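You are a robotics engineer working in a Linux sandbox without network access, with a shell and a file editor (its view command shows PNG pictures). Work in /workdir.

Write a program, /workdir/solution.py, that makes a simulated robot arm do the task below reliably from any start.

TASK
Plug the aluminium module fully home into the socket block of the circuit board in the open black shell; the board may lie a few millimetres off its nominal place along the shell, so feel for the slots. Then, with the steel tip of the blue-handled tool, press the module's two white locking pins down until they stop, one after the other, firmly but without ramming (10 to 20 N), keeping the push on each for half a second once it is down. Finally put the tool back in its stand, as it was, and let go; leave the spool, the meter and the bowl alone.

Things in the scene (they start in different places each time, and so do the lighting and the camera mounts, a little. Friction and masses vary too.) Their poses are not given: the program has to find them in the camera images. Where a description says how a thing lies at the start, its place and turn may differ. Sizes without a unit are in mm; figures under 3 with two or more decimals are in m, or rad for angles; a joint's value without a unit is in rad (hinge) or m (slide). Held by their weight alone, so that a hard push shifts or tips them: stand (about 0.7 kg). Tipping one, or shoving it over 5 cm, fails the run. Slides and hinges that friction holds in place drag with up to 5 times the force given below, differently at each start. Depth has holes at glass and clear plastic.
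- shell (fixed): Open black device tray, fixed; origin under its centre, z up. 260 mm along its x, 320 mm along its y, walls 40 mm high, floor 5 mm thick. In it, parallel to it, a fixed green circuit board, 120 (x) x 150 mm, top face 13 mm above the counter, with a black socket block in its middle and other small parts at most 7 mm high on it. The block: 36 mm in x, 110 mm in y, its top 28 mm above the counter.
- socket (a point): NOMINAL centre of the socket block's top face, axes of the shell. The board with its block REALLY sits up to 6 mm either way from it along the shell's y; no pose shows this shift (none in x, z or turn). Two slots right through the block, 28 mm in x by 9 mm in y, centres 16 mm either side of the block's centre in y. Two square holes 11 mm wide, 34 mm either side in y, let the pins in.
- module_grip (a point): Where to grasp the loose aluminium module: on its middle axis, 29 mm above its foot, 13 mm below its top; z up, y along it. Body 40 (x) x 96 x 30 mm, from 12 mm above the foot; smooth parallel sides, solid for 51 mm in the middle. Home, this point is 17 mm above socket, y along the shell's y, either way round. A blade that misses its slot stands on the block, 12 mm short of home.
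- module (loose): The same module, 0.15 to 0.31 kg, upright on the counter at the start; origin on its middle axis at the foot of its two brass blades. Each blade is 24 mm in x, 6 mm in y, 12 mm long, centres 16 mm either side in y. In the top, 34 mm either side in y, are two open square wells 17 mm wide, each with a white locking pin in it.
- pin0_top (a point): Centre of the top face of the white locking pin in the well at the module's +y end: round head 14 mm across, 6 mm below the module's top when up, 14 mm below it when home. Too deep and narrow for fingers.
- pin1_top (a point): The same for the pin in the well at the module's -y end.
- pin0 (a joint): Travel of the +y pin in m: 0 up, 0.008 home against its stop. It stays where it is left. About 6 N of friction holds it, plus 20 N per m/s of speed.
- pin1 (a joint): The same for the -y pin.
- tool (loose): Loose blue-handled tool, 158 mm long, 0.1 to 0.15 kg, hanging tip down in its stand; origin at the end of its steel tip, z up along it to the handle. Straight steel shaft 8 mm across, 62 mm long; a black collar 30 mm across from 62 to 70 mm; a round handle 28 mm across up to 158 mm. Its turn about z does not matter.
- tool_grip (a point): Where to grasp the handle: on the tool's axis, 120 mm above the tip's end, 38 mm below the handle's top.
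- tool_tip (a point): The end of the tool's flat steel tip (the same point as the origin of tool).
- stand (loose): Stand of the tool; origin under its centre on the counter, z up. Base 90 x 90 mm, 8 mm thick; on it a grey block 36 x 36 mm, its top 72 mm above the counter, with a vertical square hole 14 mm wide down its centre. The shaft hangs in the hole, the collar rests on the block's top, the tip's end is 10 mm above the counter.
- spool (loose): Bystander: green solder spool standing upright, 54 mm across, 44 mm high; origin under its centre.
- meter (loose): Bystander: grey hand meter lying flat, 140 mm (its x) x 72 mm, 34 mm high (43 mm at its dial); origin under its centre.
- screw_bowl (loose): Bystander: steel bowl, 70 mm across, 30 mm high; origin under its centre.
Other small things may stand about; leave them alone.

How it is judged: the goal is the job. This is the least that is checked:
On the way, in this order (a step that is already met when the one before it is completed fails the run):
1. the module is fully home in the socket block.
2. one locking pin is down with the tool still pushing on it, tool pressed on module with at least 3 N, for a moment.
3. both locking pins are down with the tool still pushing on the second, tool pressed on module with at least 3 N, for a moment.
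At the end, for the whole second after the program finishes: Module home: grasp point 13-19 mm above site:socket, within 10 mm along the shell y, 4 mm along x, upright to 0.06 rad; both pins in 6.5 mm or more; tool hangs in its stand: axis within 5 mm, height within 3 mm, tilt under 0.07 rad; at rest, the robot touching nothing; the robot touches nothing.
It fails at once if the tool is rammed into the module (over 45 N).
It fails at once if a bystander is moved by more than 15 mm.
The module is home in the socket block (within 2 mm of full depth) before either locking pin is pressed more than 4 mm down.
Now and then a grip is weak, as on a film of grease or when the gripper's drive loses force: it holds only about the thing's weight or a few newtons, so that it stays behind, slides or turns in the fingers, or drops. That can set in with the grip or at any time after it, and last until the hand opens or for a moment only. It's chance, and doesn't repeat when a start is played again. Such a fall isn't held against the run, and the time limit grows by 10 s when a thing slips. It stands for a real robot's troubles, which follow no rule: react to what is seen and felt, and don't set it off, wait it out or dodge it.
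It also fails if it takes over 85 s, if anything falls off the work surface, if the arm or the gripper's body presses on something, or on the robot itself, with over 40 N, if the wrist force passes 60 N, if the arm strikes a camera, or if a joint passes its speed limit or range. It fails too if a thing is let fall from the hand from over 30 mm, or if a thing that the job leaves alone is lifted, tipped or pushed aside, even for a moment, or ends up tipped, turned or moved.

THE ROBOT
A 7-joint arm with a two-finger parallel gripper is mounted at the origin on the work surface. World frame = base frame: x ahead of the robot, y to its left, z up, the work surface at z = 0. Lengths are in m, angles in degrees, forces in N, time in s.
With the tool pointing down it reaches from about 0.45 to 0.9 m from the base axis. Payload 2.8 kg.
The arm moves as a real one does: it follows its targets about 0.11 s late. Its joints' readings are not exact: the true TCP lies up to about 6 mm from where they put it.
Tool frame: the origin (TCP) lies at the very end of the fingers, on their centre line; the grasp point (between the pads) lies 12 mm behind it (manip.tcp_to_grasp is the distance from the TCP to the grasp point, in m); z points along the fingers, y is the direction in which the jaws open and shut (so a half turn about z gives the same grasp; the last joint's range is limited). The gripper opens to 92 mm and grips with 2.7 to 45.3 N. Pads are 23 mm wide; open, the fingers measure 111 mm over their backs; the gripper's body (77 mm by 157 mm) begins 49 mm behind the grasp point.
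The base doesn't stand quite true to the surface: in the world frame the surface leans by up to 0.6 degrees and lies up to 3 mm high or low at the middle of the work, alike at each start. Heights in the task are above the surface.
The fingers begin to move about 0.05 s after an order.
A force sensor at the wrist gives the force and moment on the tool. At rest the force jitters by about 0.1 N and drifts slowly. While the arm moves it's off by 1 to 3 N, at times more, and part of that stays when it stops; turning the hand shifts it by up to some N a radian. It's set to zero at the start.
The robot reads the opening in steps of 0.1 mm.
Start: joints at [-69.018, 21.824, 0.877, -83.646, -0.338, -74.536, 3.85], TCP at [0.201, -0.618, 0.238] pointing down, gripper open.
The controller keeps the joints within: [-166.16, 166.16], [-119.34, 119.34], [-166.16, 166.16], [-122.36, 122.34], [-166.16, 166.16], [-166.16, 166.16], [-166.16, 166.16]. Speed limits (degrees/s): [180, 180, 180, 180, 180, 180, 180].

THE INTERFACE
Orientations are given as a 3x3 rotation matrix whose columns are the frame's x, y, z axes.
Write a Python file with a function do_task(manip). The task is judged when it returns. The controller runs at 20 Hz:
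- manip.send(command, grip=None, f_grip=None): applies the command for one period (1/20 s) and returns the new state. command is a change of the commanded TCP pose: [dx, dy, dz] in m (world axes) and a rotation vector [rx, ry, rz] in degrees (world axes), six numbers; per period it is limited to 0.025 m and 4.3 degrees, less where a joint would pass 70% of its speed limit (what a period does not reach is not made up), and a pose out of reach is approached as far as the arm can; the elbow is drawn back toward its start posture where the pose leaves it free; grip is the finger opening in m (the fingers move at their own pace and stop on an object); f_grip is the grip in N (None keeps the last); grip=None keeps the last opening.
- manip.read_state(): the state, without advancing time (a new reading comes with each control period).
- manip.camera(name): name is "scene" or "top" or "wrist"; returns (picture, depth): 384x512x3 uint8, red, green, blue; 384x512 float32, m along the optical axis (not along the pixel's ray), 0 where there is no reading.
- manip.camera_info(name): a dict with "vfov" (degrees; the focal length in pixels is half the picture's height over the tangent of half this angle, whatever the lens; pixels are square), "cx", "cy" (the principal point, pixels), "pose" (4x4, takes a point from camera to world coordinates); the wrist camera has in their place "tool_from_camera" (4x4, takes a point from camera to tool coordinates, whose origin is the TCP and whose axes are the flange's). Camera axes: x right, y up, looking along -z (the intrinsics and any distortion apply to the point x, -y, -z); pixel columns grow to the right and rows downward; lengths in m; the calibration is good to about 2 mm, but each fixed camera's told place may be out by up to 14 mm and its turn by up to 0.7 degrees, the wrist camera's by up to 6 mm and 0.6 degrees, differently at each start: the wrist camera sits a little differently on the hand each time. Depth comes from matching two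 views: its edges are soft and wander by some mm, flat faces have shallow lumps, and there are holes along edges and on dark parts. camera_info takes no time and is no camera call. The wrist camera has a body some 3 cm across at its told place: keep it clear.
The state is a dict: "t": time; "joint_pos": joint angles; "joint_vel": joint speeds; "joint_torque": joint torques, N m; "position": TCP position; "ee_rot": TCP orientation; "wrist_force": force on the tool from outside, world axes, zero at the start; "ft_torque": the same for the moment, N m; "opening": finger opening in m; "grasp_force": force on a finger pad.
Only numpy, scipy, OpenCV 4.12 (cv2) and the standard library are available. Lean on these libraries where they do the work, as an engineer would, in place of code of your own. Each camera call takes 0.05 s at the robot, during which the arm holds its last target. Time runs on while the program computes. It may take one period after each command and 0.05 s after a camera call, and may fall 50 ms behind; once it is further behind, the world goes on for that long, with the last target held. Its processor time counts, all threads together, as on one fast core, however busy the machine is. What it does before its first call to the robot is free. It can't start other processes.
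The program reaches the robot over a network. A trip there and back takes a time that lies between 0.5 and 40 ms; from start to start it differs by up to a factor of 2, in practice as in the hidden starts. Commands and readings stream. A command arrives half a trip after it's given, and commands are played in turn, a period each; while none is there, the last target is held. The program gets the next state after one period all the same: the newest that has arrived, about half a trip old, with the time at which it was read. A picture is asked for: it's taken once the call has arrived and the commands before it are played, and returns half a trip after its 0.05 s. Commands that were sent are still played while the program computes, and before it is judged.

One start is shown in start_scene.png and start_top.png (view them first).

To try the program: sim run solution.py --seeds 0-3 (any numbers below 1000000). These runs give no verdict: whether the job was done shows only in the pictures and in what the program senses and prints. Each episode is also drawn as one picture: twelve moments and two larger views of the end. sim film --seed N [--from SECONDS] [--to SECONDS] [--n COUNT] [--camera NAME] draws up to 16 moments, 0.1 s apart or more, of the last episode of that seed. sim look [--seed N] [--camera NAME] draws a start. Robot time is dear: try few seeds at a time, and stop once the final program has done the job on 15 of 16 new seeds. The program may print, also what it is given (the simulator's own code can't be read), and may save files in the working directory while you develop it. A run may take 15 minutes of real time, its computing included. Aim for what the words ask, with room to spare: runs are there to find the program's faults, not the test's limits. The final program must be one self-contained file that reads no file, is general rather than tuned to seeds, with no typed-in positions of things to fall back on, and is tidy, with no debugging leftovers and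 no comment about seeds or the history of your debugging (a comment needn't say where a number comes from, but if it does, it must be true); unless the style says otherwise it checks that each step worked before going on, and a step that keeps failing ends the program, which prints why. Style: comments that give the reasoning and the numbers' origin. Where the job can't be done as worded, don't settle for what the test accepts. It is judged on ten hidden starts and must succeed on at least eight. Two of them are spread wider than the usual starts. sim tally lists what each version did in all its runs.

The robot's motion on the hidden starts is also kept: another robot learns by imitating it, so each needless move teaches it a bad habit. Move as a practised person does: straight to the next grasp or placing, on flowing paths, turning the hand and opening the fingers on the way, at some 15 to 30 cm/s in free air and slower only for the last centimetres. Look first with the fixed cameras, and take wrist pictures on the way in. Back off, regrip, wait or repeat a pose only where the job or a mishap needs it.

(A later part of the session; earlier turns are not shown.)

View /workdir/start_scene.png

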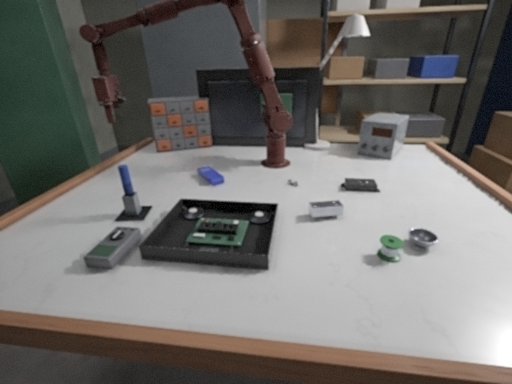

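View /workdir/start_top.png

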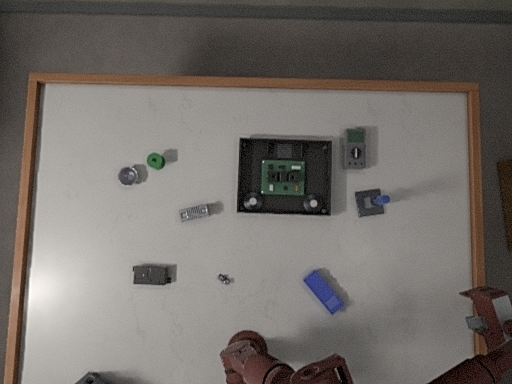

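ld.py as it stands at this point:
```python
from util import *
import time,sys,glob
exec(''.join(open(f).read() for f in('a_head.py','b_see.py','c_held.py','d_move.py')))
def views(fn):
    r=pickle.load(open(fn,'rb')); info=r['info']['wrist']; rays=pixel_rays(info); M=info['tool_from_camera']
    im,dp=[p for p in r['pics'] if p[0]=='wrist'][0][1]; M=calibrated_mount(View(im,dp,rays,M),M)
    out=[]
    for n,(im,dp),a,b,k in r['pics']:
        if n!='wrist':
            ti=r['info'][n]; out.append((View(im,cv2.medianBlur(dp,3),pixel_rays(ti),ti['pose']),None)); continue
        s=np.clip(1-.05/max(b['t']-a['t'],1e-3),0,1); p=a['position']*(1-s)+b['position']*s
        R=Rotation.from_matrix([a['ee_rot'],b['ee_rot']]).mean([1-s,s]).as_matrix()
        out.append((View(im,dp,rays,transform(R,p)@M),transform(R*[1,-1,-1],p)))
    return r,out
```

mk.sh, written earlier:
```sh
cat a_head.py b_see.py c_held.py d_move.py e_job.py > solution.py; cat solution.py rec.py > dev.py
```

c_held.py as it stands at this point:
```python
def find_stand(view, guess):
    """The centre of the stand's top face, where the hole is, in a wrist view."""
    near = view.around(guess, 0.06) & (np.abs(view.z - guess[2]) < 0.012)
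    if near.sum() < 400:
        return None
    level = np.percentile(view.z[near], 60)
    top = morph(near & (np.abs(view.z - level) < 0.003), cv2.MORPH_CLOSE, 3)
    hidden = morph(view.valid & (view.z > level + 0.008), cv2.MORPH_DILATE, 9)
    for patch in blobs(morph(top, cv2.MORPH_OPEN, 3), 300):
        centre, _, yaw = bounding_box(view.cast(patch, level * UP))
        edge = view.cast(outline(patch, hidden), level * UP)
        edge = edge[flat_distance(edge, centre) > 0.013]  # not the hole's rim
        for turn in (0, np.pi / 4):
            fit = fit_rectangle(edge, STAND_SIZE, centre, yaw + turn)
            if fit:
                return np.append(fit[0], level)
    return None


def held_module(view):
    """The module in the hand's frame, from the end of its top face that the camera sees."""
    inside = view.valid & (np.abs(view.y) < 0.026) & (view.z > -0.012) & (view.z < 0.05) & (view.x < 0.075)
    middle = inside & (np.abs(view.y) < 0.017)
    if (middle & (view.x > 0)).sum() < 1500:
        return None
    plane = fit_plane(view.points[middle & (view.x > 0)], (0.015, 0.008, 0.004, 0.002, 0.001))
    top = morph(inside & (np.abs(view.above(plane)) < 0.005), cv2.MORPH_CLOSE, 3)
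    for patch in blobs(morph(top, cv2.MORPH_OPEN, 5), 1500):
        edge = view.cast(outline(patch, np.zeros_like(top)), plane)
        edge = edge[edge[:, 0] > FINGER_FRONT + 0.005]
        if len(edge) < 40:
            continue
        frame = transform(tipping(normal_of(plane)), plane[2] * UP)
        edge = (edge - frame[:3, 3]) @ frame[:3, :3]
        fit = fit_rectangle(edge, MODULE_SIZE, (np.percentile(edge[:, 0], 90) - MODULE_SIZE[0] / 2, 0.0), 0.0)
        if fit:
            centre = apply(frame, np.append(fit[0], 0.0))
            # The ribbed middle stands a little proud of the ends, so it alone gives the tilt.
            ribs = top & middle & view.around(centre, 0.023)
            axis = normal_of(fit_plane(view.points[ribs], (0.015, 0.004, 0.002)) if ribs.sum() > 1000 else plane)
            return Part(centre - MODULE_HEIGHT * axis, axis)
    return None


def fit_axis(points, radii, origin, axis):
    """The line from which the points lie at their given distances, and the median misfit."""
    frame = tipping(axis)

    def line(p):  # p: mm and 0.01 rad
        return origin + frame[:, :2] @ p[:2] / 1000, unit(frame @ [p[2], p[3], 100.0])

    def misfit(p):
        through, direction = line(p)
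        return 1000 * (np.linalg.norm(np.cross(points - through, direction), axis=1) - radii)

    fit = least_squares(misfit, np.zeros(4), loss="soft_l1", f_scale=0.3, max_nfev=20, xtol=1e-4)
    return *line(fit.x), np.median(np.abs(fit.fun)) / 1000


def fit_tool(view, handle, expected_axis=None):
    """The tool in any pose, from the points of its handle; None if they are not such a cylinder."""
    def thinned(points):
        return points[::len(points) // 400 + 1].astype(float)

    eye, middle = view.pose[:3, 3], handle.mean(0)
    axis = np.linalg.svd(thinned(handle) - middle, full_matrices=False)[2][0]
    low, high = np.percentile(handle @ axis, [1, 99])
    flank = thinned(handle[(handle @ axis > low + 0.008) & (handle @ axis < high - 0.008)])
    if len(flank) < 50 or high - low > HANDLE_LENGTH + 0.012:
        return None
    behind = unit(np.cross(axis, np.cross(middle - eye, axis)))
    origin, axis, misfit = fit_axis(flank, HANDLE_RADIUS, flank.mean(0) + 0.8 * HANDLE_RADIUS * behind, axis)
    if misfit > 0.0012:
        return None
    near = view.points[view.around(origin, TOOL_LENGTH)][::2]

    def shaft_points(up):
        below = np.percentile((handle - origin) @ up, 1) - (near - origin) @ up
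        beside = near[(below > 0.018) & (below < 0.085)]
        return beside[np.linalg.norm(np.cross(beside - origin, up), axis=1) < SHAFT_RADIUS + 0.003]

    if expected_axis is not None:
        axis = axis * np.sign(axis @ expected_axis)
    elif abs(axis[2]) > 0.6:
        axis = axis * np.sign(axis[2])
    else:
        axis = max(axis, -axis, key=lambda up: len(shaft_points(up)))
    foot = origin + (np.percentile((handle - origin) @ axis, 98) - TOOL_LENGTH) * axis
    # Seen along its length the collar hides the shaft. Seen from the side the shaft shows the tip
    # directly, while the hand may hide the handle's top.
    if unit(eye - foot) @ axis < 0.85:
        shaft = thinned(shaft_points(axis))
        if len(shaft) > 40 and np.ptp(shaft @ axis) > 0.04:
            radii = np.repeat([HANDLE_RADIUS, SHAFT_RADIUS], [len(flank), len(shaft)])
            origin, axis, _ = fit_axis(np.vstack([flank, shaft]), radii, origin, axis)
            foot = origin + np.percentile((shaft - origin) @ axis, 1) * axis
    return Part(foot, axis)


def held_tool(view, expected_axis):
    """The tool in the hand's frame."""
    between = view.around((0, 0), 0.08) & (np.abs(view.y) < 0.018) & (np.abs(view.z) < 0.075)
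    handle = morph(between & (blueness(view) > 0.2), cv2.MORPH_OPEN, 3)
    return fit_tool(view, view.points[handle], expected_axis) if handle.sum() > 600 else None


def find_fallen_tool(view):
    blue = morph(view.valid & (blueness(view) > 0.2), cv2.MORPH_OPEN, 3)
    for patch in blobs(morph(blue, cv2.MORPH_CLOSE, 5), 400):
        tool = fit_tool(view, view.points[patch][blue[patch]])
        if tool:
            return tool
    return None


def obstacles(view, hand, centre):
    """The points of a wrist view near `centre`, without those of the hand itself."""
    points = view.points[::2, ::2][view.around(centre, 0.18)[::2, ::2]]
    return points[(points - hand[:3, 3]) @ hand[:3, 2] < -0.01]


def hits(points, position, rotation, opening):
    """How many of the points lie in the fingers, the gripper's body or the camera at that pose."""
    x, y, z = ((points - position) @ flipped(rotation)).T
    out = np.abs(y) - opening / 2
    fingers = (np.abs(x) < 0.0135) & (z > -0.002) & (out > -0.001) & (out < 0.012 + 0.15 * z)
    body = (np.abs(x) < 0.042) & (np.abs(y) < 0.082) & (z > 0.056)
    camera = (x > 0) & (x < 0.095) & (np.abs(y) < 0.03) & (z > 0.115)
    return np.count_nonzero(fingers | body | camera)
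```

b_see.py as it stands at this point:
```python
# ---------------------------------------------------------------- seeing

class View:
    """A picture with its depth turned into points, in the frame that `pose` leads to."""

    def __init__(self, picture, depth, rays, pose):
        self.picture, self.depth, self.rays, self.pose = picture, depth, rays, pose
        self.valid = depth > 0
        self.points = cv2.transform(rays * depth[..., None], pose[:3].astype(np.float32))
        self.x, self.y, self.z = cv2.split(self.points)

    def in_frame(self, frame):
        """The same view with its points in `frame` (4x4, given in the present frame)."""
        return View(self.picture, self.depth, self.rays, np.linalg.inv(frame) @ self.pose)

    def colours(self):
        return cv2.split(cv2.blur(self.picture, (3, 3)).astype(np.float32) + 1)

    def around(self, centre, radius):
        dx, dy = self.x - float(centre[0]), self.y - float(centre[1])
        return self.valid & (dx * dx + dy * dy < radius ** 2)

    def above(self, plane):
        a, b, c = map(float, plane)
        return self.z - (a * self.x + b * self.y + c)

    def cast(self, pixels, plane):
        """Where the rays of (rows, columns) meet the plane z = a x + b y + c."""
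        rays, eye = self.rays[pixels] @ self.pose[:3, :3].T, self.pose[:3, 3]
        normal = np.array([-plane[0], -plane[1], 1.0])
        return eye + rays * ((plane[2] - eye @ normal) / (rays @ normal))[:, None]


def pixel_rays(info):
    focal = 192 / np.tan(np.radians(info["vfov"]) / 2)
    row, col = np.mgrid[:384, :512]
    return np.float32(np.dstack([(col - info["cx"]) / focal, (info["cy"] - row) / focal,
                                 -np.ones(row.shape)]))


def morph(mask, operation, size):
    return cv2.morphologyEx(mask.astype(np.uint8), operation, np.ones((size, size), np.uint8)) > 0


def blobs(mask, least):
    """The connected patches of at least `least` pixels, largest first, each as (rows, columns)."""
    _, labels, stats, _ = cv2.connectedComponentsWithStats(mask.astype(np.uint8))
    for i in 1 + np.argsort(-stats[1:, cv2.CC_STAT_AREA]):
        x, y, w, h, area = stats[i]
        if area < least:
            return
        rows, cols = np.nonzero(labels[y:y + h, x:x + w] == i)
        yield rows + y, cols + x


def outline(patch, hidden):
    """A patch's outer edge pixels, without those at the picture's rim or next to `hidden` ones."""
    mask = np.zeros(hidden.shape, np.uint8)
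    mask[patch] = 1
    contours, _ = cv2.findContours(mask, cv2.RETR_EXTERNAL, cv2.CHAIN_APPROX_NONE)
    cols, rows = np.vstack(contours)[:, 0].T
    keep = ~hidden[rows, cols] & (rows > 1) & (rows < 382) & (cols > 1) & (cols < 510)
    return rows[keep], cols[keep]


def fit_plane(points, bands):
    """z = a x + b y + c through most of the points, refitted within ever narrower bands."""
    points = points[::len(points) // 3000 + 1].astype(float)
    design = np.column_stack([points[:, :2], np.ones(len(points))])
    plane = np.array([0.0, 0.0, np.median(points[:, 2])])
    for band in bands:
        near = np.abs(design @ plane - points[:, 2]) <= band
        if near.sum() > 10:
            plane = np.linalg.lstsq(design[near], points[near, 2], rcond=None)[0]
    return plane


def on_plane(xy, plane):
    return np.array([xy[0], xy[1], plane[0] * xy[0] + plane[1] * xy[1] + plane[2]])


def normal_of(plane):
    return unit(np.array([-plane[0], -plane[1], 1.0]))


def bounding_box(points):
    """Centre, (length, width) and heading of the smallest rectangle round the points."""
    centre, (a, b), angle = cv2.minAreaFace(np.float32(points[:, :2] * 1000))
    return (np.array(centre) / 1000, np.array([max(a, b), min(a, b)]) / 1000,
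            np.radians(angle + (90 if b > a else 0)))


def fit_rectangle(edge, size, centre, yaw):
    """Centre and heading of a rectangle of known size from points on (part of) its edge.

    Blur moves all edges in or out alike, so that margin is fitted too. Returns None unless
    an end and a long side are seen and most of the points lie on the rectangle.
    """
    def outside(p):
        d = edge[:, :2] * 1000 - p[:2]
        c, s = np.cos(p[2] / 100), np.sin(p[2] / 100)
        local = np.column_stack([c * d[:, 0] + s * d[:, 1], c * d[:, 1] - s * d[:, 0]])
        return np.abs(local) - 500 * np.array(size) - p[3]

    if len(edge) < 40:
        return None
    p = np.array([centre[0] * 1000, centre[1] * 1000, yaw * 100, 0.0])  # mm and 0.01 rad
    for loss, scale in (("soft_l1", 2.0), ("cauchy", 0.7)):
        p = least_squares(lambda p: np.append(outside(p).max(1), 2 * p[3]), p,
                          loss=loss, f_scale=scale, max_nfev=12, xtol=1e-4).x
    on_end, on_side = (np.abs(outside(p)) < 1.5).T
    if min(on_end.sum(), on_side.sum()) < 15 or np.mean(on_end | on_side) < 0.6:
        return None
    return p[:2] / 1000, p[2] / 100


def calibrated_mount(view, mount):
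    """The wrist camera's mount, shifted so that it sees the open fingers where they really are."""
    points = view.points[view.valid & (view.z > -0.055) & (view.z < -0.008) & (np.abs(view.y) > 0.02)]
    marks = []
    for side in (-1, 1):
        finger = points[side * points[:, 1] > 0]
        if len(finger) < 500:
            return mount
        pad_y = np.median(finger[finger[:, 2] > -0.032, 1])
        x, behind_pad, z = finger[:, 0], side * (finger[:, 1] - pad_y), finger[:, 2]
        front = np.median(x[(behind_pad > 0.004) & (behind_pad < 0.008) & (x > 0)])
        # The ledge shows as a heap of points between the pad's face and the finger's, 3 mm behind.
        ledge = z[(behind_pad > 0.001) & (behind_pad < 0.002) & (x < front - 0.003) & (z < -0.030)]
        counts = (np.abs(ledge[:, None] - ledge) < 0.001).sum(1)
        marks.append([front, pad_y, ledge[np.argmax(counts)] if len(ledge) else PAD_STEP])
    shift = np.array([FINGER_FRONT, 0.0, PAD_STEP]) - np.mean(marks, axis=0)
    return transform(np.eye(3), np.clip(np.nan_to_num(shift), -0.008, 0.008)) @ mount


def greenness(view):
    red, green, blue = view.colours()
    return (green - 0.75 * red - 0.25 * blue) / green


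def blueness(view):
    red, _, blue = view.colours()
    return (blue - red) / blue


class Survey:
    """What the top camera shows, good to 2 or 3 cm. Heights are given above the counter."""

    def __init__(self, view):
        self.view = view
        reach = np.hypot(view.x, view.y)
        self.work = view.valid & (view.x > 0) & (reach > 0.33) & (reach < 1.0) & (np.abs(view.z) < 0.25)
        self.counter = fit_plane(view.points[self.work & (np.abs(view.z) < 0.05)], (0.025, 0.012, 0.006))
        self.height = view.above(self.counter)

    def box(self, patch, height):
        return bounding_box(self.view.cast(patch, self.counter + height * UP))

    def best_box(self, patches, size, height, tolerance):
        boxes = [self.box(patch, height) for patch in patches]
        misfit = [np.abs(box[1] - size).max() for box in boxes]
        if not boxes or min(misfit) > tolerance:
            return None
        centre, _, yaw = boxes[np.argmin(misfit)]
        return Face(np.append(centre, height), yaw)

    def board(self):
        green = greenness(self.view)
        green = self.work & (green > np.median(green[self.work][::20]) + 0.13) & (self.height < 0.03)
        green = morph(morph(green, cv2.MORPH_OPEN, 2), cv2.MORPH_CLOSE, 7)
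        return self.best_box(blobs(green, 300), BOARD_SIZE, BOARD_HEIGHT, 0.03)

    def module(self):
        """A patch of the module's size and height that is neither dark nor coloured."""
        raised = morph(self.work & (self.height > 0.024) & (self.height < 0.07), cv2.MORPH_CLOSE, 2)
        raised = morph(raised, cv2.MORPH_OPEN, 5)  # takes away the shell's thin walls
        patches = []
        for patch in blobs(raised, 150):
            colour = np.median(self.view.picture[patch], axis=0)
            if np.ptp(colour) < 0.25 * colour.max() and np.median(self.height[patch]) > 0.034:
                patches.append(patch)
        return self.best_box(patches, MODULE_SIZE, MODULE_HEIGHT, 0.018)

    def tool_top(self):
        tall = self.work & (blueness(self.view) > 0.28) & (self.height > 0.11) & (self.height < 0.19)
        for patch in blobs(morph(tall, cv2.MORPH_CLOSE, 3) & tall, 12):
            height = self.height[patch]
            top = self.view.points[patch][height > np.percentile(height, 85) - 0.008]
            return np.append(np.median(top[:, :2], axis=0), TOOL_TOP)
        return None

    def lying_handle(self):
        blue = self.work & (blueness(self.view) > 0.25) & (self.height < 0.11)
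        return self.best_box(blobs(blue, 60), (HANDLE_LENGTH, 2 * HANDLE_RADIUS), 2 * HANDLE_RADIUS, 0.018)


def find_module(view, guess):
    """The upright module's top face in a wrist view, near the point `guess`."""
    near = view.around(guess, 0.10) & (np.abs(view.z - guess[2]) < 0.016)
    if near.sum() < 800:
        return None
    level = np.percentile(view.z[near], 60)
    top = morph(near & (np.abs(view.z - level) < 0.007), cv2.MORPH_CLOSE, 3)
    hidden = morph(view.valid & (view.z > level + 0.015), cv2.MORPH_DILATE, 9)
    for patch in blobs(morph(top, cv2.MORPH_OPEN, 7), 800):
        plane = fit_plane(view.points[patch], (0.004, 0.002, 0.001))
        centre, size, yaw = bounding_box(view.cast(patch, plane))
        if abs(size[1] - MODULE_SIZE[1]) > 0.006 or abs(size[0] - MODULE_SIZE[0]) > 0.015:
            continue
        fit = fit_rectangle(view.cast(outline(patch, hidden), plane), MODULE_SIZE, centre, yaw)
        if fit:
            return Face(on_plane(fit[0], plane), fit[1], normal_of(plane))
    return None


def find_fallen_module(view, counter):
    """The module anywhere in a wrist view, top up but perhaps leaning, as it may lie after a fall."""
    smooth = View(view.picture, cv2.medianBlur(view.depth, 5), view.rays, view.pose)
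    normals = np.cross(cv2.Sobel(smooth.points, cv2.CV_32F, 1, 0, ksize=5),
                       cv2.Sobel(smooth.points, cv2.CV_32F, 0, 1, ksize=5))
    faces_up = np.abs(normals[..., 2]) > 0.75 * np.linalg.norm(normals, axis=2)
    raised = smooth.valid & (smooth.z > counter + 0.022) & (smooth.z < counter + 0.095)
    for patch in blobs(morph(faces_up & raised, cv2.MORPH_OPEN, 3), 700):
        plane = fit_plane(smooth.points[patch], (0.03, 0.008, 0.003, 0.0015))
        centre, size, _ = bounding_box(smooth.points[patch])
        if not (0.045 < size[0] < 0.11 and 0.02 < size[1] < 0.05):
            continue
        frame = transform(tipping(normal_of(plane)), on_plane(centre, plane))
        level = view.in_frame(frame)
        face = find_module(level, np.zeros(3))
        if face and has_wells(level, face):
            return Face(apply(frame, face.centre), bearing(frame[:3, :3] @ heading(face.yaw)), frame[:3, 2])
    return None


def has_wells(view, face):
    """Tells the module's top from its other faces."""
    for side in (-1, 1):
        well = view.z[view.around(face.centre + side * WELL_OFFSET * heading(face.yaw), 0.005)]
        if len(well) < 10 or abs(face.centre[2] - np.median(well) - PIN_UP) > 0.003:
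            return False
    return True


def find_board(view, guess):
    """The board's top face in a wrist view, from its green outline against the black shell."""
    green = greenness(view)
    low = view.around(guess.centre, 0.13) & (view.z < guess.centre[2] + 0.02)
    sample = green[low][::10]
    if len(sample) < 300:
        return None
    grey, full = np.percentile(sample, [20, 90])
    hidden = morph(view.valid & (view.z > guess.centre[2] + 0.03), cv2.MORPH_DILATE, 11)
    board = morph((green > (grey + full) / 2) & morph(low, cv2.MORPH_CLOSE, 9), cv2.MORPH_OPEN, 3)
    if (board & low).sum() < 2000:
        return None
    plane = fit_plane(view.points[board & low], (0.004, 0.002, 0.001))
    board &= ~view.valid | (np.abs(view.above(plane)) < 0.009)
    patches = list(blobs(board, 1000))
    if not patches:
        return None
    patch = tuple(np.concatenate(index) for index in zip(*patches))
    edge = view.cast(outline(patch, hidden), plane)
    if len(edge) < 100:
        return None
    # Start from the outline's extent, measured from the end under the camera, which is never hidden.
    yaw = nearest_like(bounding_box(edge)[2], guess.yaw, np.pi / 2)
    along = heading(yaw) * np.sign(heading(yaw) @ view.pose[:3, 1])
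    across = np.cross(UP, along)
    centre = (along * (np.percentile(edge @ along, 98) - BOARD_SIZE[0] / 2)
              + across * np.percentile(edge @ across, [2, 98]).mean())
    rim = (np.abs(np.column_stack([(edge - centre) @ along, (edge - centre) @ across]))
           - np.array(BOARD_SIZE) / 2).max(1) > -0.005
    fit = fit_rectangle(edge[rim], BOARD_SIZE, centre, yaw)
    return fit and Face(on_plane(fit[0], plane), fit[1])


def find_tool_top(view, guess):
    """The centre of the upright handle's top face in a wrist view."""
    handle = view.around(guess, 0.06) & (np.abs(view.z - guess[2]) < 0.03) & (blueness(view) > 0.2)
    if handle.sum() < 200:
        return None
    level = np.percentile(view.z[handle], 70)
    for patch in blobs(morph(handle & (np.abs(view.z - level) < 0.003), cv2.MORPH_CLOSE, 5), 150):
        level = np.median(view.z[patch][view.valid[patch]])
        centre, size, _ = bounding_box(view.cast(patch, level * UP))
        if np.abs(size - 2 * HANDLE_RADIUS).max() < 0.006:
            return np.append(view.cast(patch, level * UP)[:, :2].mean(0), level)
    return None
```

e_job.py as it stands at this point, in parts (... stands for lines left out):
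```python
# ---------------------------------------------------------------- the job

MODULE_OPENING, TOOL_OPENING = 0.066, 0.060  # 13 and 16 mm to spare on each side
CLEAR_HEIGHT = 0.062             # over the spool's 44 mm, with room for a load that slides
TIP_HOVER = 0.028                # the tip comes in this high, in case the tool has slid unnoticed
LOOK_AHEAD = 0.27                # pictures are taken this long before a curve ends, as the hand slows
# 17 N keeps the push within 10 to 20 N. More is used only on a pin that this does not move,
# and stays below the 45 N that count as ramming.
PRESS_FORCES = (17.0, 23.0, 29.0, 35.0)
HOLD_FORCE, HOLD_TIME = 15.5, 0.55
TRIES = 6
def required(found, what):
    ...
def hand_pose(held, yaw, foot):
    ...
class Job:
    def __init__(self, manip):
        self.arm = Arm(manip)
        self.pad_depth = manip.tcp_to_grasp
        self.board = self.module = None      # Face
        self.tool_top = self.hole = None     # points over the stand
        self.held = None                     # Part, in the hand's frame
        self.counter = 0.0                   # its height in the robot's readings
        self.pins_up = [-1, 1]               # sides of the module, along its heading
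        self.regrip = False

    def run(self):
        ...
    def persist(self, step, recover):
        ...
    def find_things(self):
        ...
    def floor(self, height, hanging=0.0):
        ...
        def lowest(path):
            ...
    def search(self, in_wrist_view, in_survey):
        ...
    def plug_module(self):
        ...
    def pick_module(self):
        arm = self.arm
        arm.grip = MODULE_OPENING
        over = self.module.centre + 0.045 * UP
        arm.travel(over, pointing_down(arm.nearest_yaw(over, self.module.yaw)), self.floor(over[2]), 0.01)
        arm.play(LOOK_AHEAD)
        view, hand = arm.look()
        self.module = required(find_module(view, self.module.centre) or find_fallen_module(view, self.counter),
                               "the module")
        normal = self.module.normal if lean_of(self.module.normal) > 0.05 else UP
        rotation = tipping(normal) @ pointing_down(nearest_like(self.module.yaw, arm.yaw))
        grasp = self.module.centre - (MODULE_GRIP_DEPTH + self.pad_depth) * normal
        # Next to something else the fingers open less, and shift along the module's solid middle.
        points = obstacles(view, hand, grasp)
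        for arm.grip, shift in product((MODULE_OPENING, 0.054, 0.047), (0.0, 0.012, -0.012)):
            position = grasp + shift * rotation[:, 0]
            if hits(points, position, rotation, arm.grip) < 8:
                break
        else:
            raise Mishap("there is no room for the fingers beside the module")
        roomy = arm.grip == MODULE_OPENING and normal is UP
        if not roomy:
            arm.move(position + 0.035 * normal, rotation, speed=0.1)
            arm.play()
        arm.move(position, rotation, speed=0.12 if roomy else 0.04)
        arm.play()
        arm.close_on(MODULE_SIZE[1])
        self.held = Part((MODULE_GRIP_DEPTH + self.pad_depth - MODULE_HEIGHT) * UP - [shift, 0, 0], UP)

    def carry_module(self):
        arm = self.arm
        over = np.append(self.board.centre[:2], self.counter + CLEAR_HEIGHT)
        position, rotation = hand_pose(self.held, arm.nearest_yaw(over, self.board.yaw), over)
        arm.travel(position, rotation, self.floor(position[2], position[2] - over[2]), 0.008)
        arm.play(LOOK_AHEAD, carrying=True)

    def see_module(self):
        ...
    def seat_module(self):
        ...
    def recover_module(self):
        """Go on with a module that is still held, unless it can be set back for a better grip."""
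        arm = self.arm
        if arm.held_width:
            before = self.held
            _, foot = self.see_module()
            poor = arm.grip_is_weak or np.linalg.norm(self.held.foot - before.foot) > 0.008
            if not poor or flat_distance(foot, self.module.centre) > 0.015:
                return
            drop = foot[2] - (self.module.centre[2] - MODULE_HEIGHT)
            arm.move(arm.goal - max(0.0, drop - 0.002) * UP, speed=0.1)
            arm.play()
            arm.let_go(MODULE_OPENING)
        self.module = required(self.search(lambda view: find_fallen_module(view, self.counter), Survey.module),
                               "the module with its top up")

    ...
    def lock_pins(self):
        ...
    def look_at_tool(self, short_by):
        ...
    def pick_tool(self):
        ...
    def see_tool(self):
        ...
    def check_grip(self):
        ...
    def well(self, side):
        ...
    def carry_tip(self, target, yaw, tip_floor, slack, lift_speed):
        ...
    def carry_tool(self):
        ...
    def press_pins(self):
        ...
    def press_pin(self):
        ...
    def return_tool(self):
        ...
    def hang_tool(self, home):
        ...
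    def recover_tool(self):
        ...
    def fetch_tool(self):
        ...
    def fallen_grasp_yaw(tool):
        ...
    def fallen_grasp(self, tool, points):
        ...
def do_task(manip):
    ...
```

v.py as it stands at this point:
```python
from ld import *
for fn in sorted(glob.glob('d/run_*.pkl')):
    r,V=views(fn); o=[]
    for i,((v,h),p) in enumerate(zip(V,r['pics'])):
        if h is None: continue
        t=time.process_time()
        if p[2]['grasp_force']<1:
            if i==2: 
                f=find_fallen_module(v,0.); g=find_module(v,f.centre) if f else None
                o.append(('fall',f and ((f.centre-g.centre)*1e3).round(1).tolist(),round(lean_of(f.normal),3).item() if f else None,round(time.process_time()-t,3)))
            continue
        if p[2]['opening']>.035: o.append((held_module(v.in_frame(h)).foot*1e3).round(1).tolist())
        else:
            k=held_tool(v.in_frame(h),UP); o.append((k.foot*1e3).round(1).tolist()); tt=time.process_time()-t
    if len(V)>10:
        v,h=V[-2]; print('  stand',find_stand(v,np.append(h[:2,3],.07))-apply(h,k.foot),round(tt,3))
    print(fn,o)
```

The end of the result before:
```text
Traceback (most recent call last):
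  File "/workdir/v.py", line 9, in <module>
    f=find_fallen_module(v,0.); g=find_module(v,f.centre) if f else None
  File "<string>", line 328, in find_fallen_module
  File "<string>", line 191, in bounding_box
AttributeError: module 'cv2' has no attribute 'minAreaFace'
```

```bash
cd /workdir; sed -i 's/minAreaFace/minAreaRect/' b_see.py; sh mk.sh; python3 v.py
```

```text
  stand [ 0.0026 -0.0027 -0.028 ] 0.012
d/run_398289.pkl [('fall', [0.0, 0.0, 0.0], 0.019, 0.042), [2.5, 0.3, -16.2], [2.7, 0.3, -16.2], [2.8, 0.5, -16.0], [0.1, 1.3, -106.6], [1.5, 1.2, -106.1], [2.6, -0.3, -102.7], [3.7, -0.8, -103.4], [0.1, 1.0, -106.5]]
  stand [-0.0001 -0.0039 -0.0281] 0.012
d/run_406200.pkl [('fall', [-0.0, -0.0, 0.0], 0.014, 0.036), [3.0, 0.1, -17.2], [2.8, -0.0, -17.2], [3.0, 0.1, -17.0], [-1.1, 0.2, -106.9], [-0.7, 1.0, -106.8], [-1.0, 0.9, -106.7], [-0.5, 0.5, -106.7], [-0.4, 0.2, -106.9]]
  stand [ 0.0011  0.0038 -0.0288] 0.011
d/run_407785.pkl [('fall', [0.0, -0.1, -0.0], 0.021, 0.033), [0.9, -0.1, -16.1], [0.9, -0.2, -16.1], [0.9, -0.1, -16.0], [-3.8, -0.4, -106.3], [-4.0, -1.0, -106.2], [-4.3, -1.0, -106.1], [-4.5, -0.8, -105.9], [-3.9, -0.4, -106.4]]
  stand [ 0.0013  0.0049 -0.0287] 0.013
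d/run_411446.pkl [('fall', [0.0, 0.0, -0.0], 0.015, 0.029), [2.6, -0.3, -16.2], [2.7, -0.2, -16.3], [2.9, -0.3, -13.9], [-0.1, -0.2, -105.2], [0.1, -0.9, -105.3], [0.5, -0.0, -105.0], [-0.1, -0.2, -105.0], [-0.1, 0.1, -105.3]]
  stand [ 0.0018 -0.0015 -0.0285] 0.012
d/run_424528.pkl [('fall', [0.0, -0.0, -0.0], 0.009, 0.033), [1.2, -0.2, -16.2], [1.1, -0.2, -16.3], [1.2, -0.2, -16.1], [-1.9, -1.2, -105.9], [-2.0, -1.0, -105.7], [-2.1, -0.9, -105.7], [-2.4, -1.5, -105.7], [-1.3, -1.3, -105.9]]
d/run_427831.pkl [('fall', [0.0, -0.0, -0.0], 0.019, 0.034)]
d/run_428729.pkl [('fall', [0.0, 0.0, -0.0], 0.009, 0.037), [-1.0, -0.0, -18.1], [-1.0, -0.2, -18.1], [-1.4, -0.3, -18.0]]
  stand [-0.0008 -0.0018 -0.0288] 0.013
d/run_430356.pkl [('fall', [0.0, 0.0, -0.0], 0.01, 0.034), [2.6, 0.2, -16.1], [2.6, 0.1, -16.0], [2.8, 0.1, -15.8], [0.0, 0.5, -106.6], [-0.1, 0.5, -106.7], [-0.1, 1.3, -106.4], [-0.2, 1.6, -106.4], [-0.2, 1.0, -106.6]]
  stand [ 0.0003 -0.0012 -0.0137] 0.012
d/run_430911.pkl [('fall', [0.0, -0.0, 0.0], 0.01, 0.04), [-0.6, -0.1, -17.5], [-0.5, -0.1, -17.9], [-0.5, 0.2, -17.8], [-0.3, -0.0, -17.7], [-2.5, 0.5, -106.7], [-2.8, 0.6, -106.8], [-3.1, 0.3, -106.4], [-2.7, 0.9, -106.7], [-3.2, 0.1, -106.4], [-2.8, 0.5, -106.7]]
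  stand [ 0.0004  0.0065 -0.0285] 0.011
d/run_437552.pkl [('fall', [0.1, -0.1, -0.0], 0.023, 0.028), [1.4, 0.2, -17.4], [1.4, 0.2, -17.4], [1.5, 0.0, -17.3], [-2.5, -0.6, -106.6], [-2.6, -0.3, -106.7], [-3.4, -0.8, -106.5], [-3.3, -0.7, -106.5], [-2.6, -0.2, -106.6]]
  stand [ 0.0025  0.0037 -0.0332] 0.014
d/run_441062.pkl [('fall', None, None, 0.026), [0.2, -0.2, -17.1], [0.3, -0.2, -17.1], [-0.2, -0.3, -16.9], [-2.0, 1.6, -105.7], [-0.3, 1.5, -111.0], [0.1, 1.2, -110.9], [1.0, 1.8, -104.8], [0.8, 0.9, -106.1]]
  stand [ 0.0004  0.0033 -0.0287] 0.018
d/run_443146.pkl [('fall', [0.0, -0.0, -0.0], 0.018, 0.037), [1.3, 0.1, -17.3], [0.6, -0.1, -20.1], [0.3, 0.0, -20.0], [-2.0, 0.0, -106.7], [-2.3, 0.0, -106.6], [-3.1, -1.4, -106.3], [-0.8, -0.5, -106.4], [-2.4, 0.1, -106.7]]
  stand [ 0.0005  0.0058 -0.0282] 0.016
d/run_444359.pkl [('fall', None, None, 0.026), [0.2, -0.6, -16.8], [0.0, -0.4, -16.8], [-0.3, -0.3, -16.6], [-3.0, -0.1, -106.5], [-2.9, -0.7, -106.3], [-2.6, -1.0, -106.2], [-3.0, -1.2, -106.3], [-2.8, 0.0, -106.5]]
  stand [ 0.0004  0.002  -0.0289] 0.015
d/run_444377.pkl [('fall', [0.0, -0.0, 0.0], 0.025, 0.031), [1.2, 0.3, -16.6], [1.1, 0.5, -16.6], [1.2, 0.3, -16.5], [-0.4, 0.4, -105.0], [-1.2, 0.3, -106.4], [-1.0, 0.5, -106.1], [-1.2, 0.7, -106.1], [-1.3, 0.4, -105.9]]
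  stand [ 0.0016 -0.0021 -0.0291] 0.012
d/run_445485.pkl [('fall', [0.0, 0.0, -0.0], 0.017, 0.033), [-0.7, -0.5, -19.1], [-0.8, -0.4, -19.1], [-1.1, -0.4, -19.0], [-2.0, -1.8, -106.6], [-1.5, -1.3, -106.7], [-1.5, -1.3, -106.5], [-2.3, -1.3, -106.4], [-1.9, -2.2, -106.6]]
```

```bash
cd /workdir; python3 - <<'E'
s=open('c_held.py').read()
s=s.replace('''    foot = origin + (np.percentile((handle - origin) @ axis, 98) - TOOL_LENGTH) * axis
''','''    # Points inside the cylinder's radius are on the handle's top face, if that is in view.
    along, off_axis = (handle - origin) @ axis, np.linalg.norm(np.cross(handle - origin, axis), axis=1)
    top = np.percentile(along[np.abs(off_axis - HANDLE_RADIUS) < 0.0015], 99.5)
    cap = along[(off_axis < HANDLE_RADIUS - 0.003) & (np.abs(along - top) < 0.008)]
    foot = origin + ((np.median(cap) if len(cap) > 40 else top) - TOOL_LENGTH) * axis
''')
open('c_held.py','w').write(s)
E
python3 v.py | grep -v stand | sed 's/\[(.*), //' ; cat > v3.py <<'E'
from ld import *
ims=[]
for fn in('d/run_441062.pkl','d/run_444359.pkl'):
    r,V=views(fn); view=V[2][0]; counter=0
    smooth = View(view.picture, cv2.medianBlur(view.depth, 5), view.rays, view.pose)
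    normals = np.cross(cv2.Sobel(smooth.points, cv2.CV_32F, 1, 0, ksize=5),cv2.Sobel(smooth.points, cv2.CV_32F, 0, 1, ksize=5))
    faces_up = np.abs(normals[..., 2]) > 0.75 * np.linalg.norm(normals, axis=2)
    raised = smooth.valid & (smooth.z > counter + 0.022) & (smooth.z < counter + 0.095)
    m=morph(faces_up & raised, cv2.MORPH_OPEN, 3)
    ims.append(np.hstack([view.picture,np.dstack([m*255]*3).astype(np.uint8),col(view.z,0.02,.05,view.valid)]))
    for patch in blobs(m,700):
        plane = fit_plane(smooth.points[patch], (0.03, 0.008, 0.003, 0.0015))
        centre, size, _ = bounding_box(smooth.points[patch]); print(size,plane)
        frame = transform(tipping(normal_of(plane)), on_plane(centre, plane)); level = view.in_frame(frame)
        face = find_module(level, np.zeros(3)); print(face)
        if face: print([face.centre[2]-np.percentile(level.z[level.around(face.centre + side * WELL_OFFSET * heading(face.yaw), 0.005)],[25,50,75]) for side in(-1,1)])
cv2.imwrite('d/v.png',np.vstack(ims))
E
python3 v3.py
```

View /workdir/d/v.png

```text
d/run_398289.pkl [2.5, 0.3, -16.2], [2.7, 0.3, -16.2], [2.8, 0.5, -16.0], [0.1, 1.3, -107.6], [1.5, 1.2, -107.7], [2.8, -0.3, -107.5], [3.9, -0.8, -107.5], [0.1, 1.0, -107.6]]
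d/run_406200.pkl [3.0, 0.1, -17.2], [2.8, -0.0, -17.2], [3.0, 0.1, -17.0], [-1.1, 0.2, -107.8], [-0.7, 1.0, -107.8], [-1.0, 0.9, -107.5], [-0.5, 0.5, -107.6], [-0.4, 0.2, -107.8]]
d/run_407785.pkl [0.9, -0.1, -16.1], [0.9, -0.2, -16.1], [0.9, -0.1, -16.0], [-3.8, -0.4, -107.1], [-4.0, -1.0, -107.1], [-4.3, -1.0, -106.9], [-4.5, -0.8, -106.8], [-3.9, -0.4, -107.1]]
d/run_411446.pkl [2.6, -0.3, -16.2], [2.7, -0.2, -16.3], [2.9, -0.3, -13.9], [-0.1, -0.2, -106.2], [0.1, -0.9, -106.2], [0.5, -0.0, -106.0], [-0.1, -0.2, -106.0], [-0.1, 0.1, -106.3]]
d/run_424528.pkl [1.2, -0.2, -16.2], [1.1, -0.2, -16.3], [1.2, -0.2, -16.1], [-1.9, -1.2, -107.0], [-2.0, -1.0, -107.0], [-2.1, -0.9, -106.8], [-2.4, -1.5, -106.8], [-1.2, -1.3, -107.0]]
d/run_427831.pkl [('fall', [0.0, -0.0, -0.0], 0.019, 0.034)]
d/run_428729.pkl [-1.0, -0.0, -18.1], [-1.0, -0.2, -18.1], [-1.4, -0.3, -18.0]]
d/run_430356.pkl [2.6, 0.2, -16.1], [2.6, 0.1, -16.0], [2.8, 0.1, -15.8], [0.0, 0.5, -107.4], [-0.1, 0.5, -107.5], [-0.1, 1.3, -107.2], [-0.2, 1.6, -107.3], [-0.2, 1.0, -107.4]]
d/run_430911.pkl [-0.6, -0.1, -17.5], [-0.5, -0.1, -17.9], [-0.5, 0.2, -17.8], [-0.3, -0.0, -17.7], [-2.5, 0.5, -107.5], [-2.8, 0.6, -107.7], [-3.1, 0.3, -107.3], [-2.7, 0.9, -107.6], [-3.2, 0.1, -107.3], [-2.8, 0.5, -107.5]]
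d/run_437552.pkl [1.4, 0.2, -17.4], [1.4, 0.2, -17.4], [1.5, 0.0, -17.3], [-2.5, -0.6, -107.5], [-2.6, -0.3, -107.5], [-3.4, -0.8, -107.3], [-3.3, -0.7, -107.3], [-2.6, -0.2, -107.5]]
d/run_441062.pkl [0.2, -0.2, -17.1], [0.3, -0.2, -17.1], [-0.2, -0.3, -16.9], [-2.0, 1.7, -106.8], [-0.3, 1.5, -112.4], [0.1, 1.2, -112.2], [1.3, 1.9, -112.2], [1.0, 0.9, -112.4]]
d/run_443146.pkl [1.3, 0.1, -17.3], [0.6, -0.1, -20.1], [0.3, 0.0, -20.0], [-2.0, 0.0, -107.7], [-2.3, 0.0, -107.7], [-3.1, -1.4, -107.4], [-0.7, -0.5, -107.5], [-2.3, 0.1, -107.7]]
d/run_444359.pkl [0.2, -0.6, -16.8], [0.0, -0.4, -16.8], [-0.3, -0.3, -16.6], [-3.0, -0.1, -107.2], [-2.9, -0.7, -107.2], [-2.6, -1.0, -107.0], [-3.0, -1.2, -107.0], [-2.8, 0.0, -107.3]]
d/run_444377.pkl [1.2, 0.3, -16.6], [1.1, 0.5, -16.6], [1.2, 0.3, -16.5], [-0.4, 0.4, -107.4], [-1.2, 0.3, -107.4], [-1.0, 0.5, -107.2], [-1.2, 0.7, -107.2], [-1.3, 0.4, -107.5]]
d/run_445485.pkl [-0.7, -0.5, -19.1], [-0.8, -0.4, -19.1], [-1.1, -0.4, -19.0], [-2.0, -1.8, -107.5], [-1.5, -1.4, -107.6], [-1.5, -1.3, -107.3], [-2.3, -1.3, -107.3], [-1.9, -2.3, -107.5]]
[0.0936 0.0376] [-0.0089  0.0035  0.0422]
Face(centre=array([-0.0007, -0.0003, -0.0001]), yaw=np.float64(0.36302739830956227), normal=array([-0.0011,  0.0029,  1.    ]))
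[array([-0.149 , -0.1524, -0.1554]), array([0.0065, 0.0061, 0.0056])]
[0.0937 0.037 ] [-0.0137  0.0096  0.046 ]
Face(centre=array([-0.0003, -0.0006, -0.0001]), yaw=np.float64(0.5427991972821229), normal=array([-0.0006,  0.0012,  1.    ]))
[array([-0.1506, -0.1545, -0.1583]), array([0.0064, 0.006 , 0.0055])]
[0.0215 0.0199] [0.0118 0.0082 0.0246]
None
```

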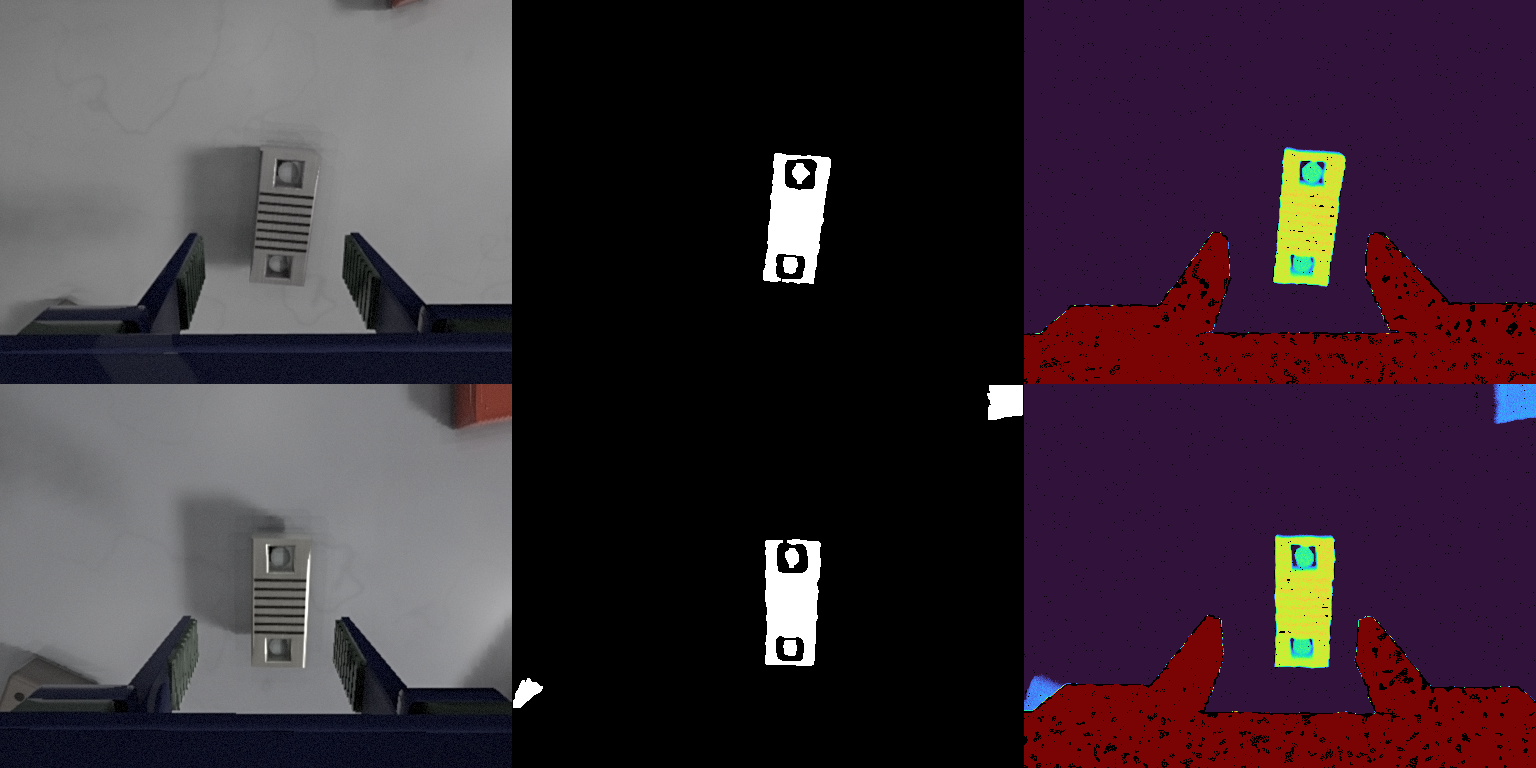

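```bash
cd /workdir; python3 - <<'E'
s=open('b_see.py').read()
s=s.replace('''        well = view.z[view.around(face.centre + side * WELL_OFFSET * heading(face.yaw), 0.005)]
''','''        well = view.z[view.around(face.centre + side * WELL_OFFSET * heading(face.yaw), 0.005)]
        well = well[well < face.centre[2] + 0.02]  # not the hand, further up
''')
s=s.replace('''    handle = view.around(guess, 0.06) & (np.abs(view.z - guess[2]) < 0.03) & (blueness(view) > 0.2)
''','''    handle = view.around(guess, 0.06) & (np.abs(view.z - guess[2]) < 0.03) & blue_beyond_hand(view)
''')
s=s.replace('''class Survey:''','''def blue_beyond_hand(view):
    """The robot itself may be blue."""
    return (view.depth > HAND_DEPTH) & (blueness(view) > 0.2)


class Survey:''')
a=s.index('    def tool_top(self):'); b=s.index('    def lying_handle')
s=s[:a]+'''    def tool_top(self):
        """A blue patch that ends at the handle's height, unlike the fringes of the arm."""
        tall = self.work & (blueness(self.view) > 0.25) & (self.height > 0.11) & (self.height < 0.19)
        tall &= ~morph(self.view.valid & (self.height > 0.20), cv2.MORPH_DILATE, 5)
        for patch in blobs(morph(tall, cv2.MORPH_CLOSE, 3) & tall, 12):
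            height = self.height[patch]
            level = np.percentile(height, 85)
            if abs(level - TOOL_TOP) < 0.015:
                return np.append(np.median(self.view.points[patch][height > level - 0.008, :2], axis=0), TOOL_TOP)
        return None

'''+s[b:]
open('b_see.py','w').write(s)
s=open('c_held.py').read()
s=s.replace('(np.abs(view.y) < 0.018) & (np.abs(view.z) < 0.075)','(np.abs(view.y) < HANDLE_RADIUS) & (np.abs(view.z) < 0.072)')
s=s.replace('morph(view.valid & (blueness(view) > 0.2), cv2.MORPH_OPEN, 3)','morph(blue_beyond_hand(view), cv2.MORPH_OPEN, 3)')
open('c_held.py','w').write(s)
s=open('a_head.py').read()
s=s.replace('''
UP = np''','''HAND_DEPTH = 0.17                # the wrist camera sees no part of the hand further off than this

UP = np''')
open('a_head.py','w').write(s)
s=open('e_job.py').read()
s=s.replace('''        self.counter = 0.0                   # its height in the robot's readings
''','''        self.as_gripped = None               # the tool's Part when it was taken
''').replace('find_fallen_module(view, self.counter)','find_fallen_module(view)').replace('lambda view: find_fallen_module(view)','find_fallen_module').replace('self.counter + CLEAR_HEIGHT','CLEAR_HEIGHT')
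open('e_job.py','w').write(s)
s=open('b_see.py').read()
s=s.replace('def find_fallen_module(view, counter)','def find_fallen_module(view)').replace('(smooth.z > counter + 0.022) & (smooth.z < counter + 0.095)','(smooth.z > 0.022) & (smooth.z < 0.095)')
open('b_see.py','w').write(s)
E
sed -i 's/find_fallen_module(v,0.)/find_fallen_module(v)/' v.py; sh mk.sh; python3 v.py | grep -v stand | cut -c1-60; cat > v3.py <<'E'
from ld import *
ims=[]
for fn in sorted(glob.glob('d/run_*.pkl')):
    r,V=views(fn); v=[v for v,h in V if h is None][0]; s=Survey(v); print(s.tool_top(),s.lying_handle()); ims.append(cv2.resize(v.picture[:,:,::-1],(384,288)))
ims.append(ims[0]*0)
cv2.imwrite('d/v.png',np.vstack([np.hstack(ims[i:i+4]) for i in range(0,16,4)]))
E
python3 v3.py
```

View /workdir/d/v.png

```text
d/run_398289.pkl [('fall', [0.0, 0.0, 0.0], 0.019, 0.032), [
d/run_406200.pkl [('fall', [-0.0, -0.0, 0.0], 0.014, 0.034),
d/run_407785.pkl [('fall', [0.0, -0.1, -0.0], 0.021, 0.032),
d/run_411446.pkl [('fall', [0.0, 0.0, -0.0], 0.015, 0.032), 
d/run_424528.pkl [('fall', [0.0, -0.0, -0.0], 0.009, 0.035),
d/run_427831.pkl [('fall', [0.0, -0.0, -0.0], 0.019, 0.03)]
d/run_428729.pkl [('fall', [0.0, 0.0, -0.0], 0.009, 0.031), 
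d/run_430356.pkl [('fall', [0.0, 0.0, -0.0], 0.01, 0.024), [
d/run_430911.pkl [('fall', [0.0, -0.0, 0.0], 0.01, 0.031), [
d/run_437552.pkl [('fall', [0.1, -0.1, -0.0], 0.023, 0.028),
d/run_441062.pkl [('fall', [0.0, 0.0, 0.0], 0.01, 0.031), [0
d/run_443146.pkl [('fall', [0.0, -0.0, -0.0], 0.018, 0.029),
d/run_444359.pkl [('fall', [0.1, 0.0, -0.0], 0.017, 0.03), [
d/run_444377.pkl [('fall', [0.0, -0.0, 0.0], 0.025, 0.03), [
d/run_445485.pkl [('fall', [0.0, 0.0, -0.0], 0.017, 0.034), 
[ 0.3767 -0.3729  0.168 ] None
[ 0.5231 -0.38    0.168 ] None
[0.5399 0.3225 0.168 ] None
[0.4267 0.4141 0.168 ] None
[ 0.4985 -0.3148  0.168 ] None
[0.5396 0.3543 0.168 ] None
[0.3646 0.349  0.168 ] None
[ 0.4482 -0.2098  0.168 ] None
[0.4636 0.3234 0.168 ] None
[0.5048 0.2361 0.168 ] None
[0.4098 0.3944 0.168 ] None
[0.5542 0.3695 0.168 ] None
[0.4616 0.3934 0.168 ] None
[0.5616 0.2604 0.168 ] None
[ 0.6093 -0.2722  0.168 ] None
```

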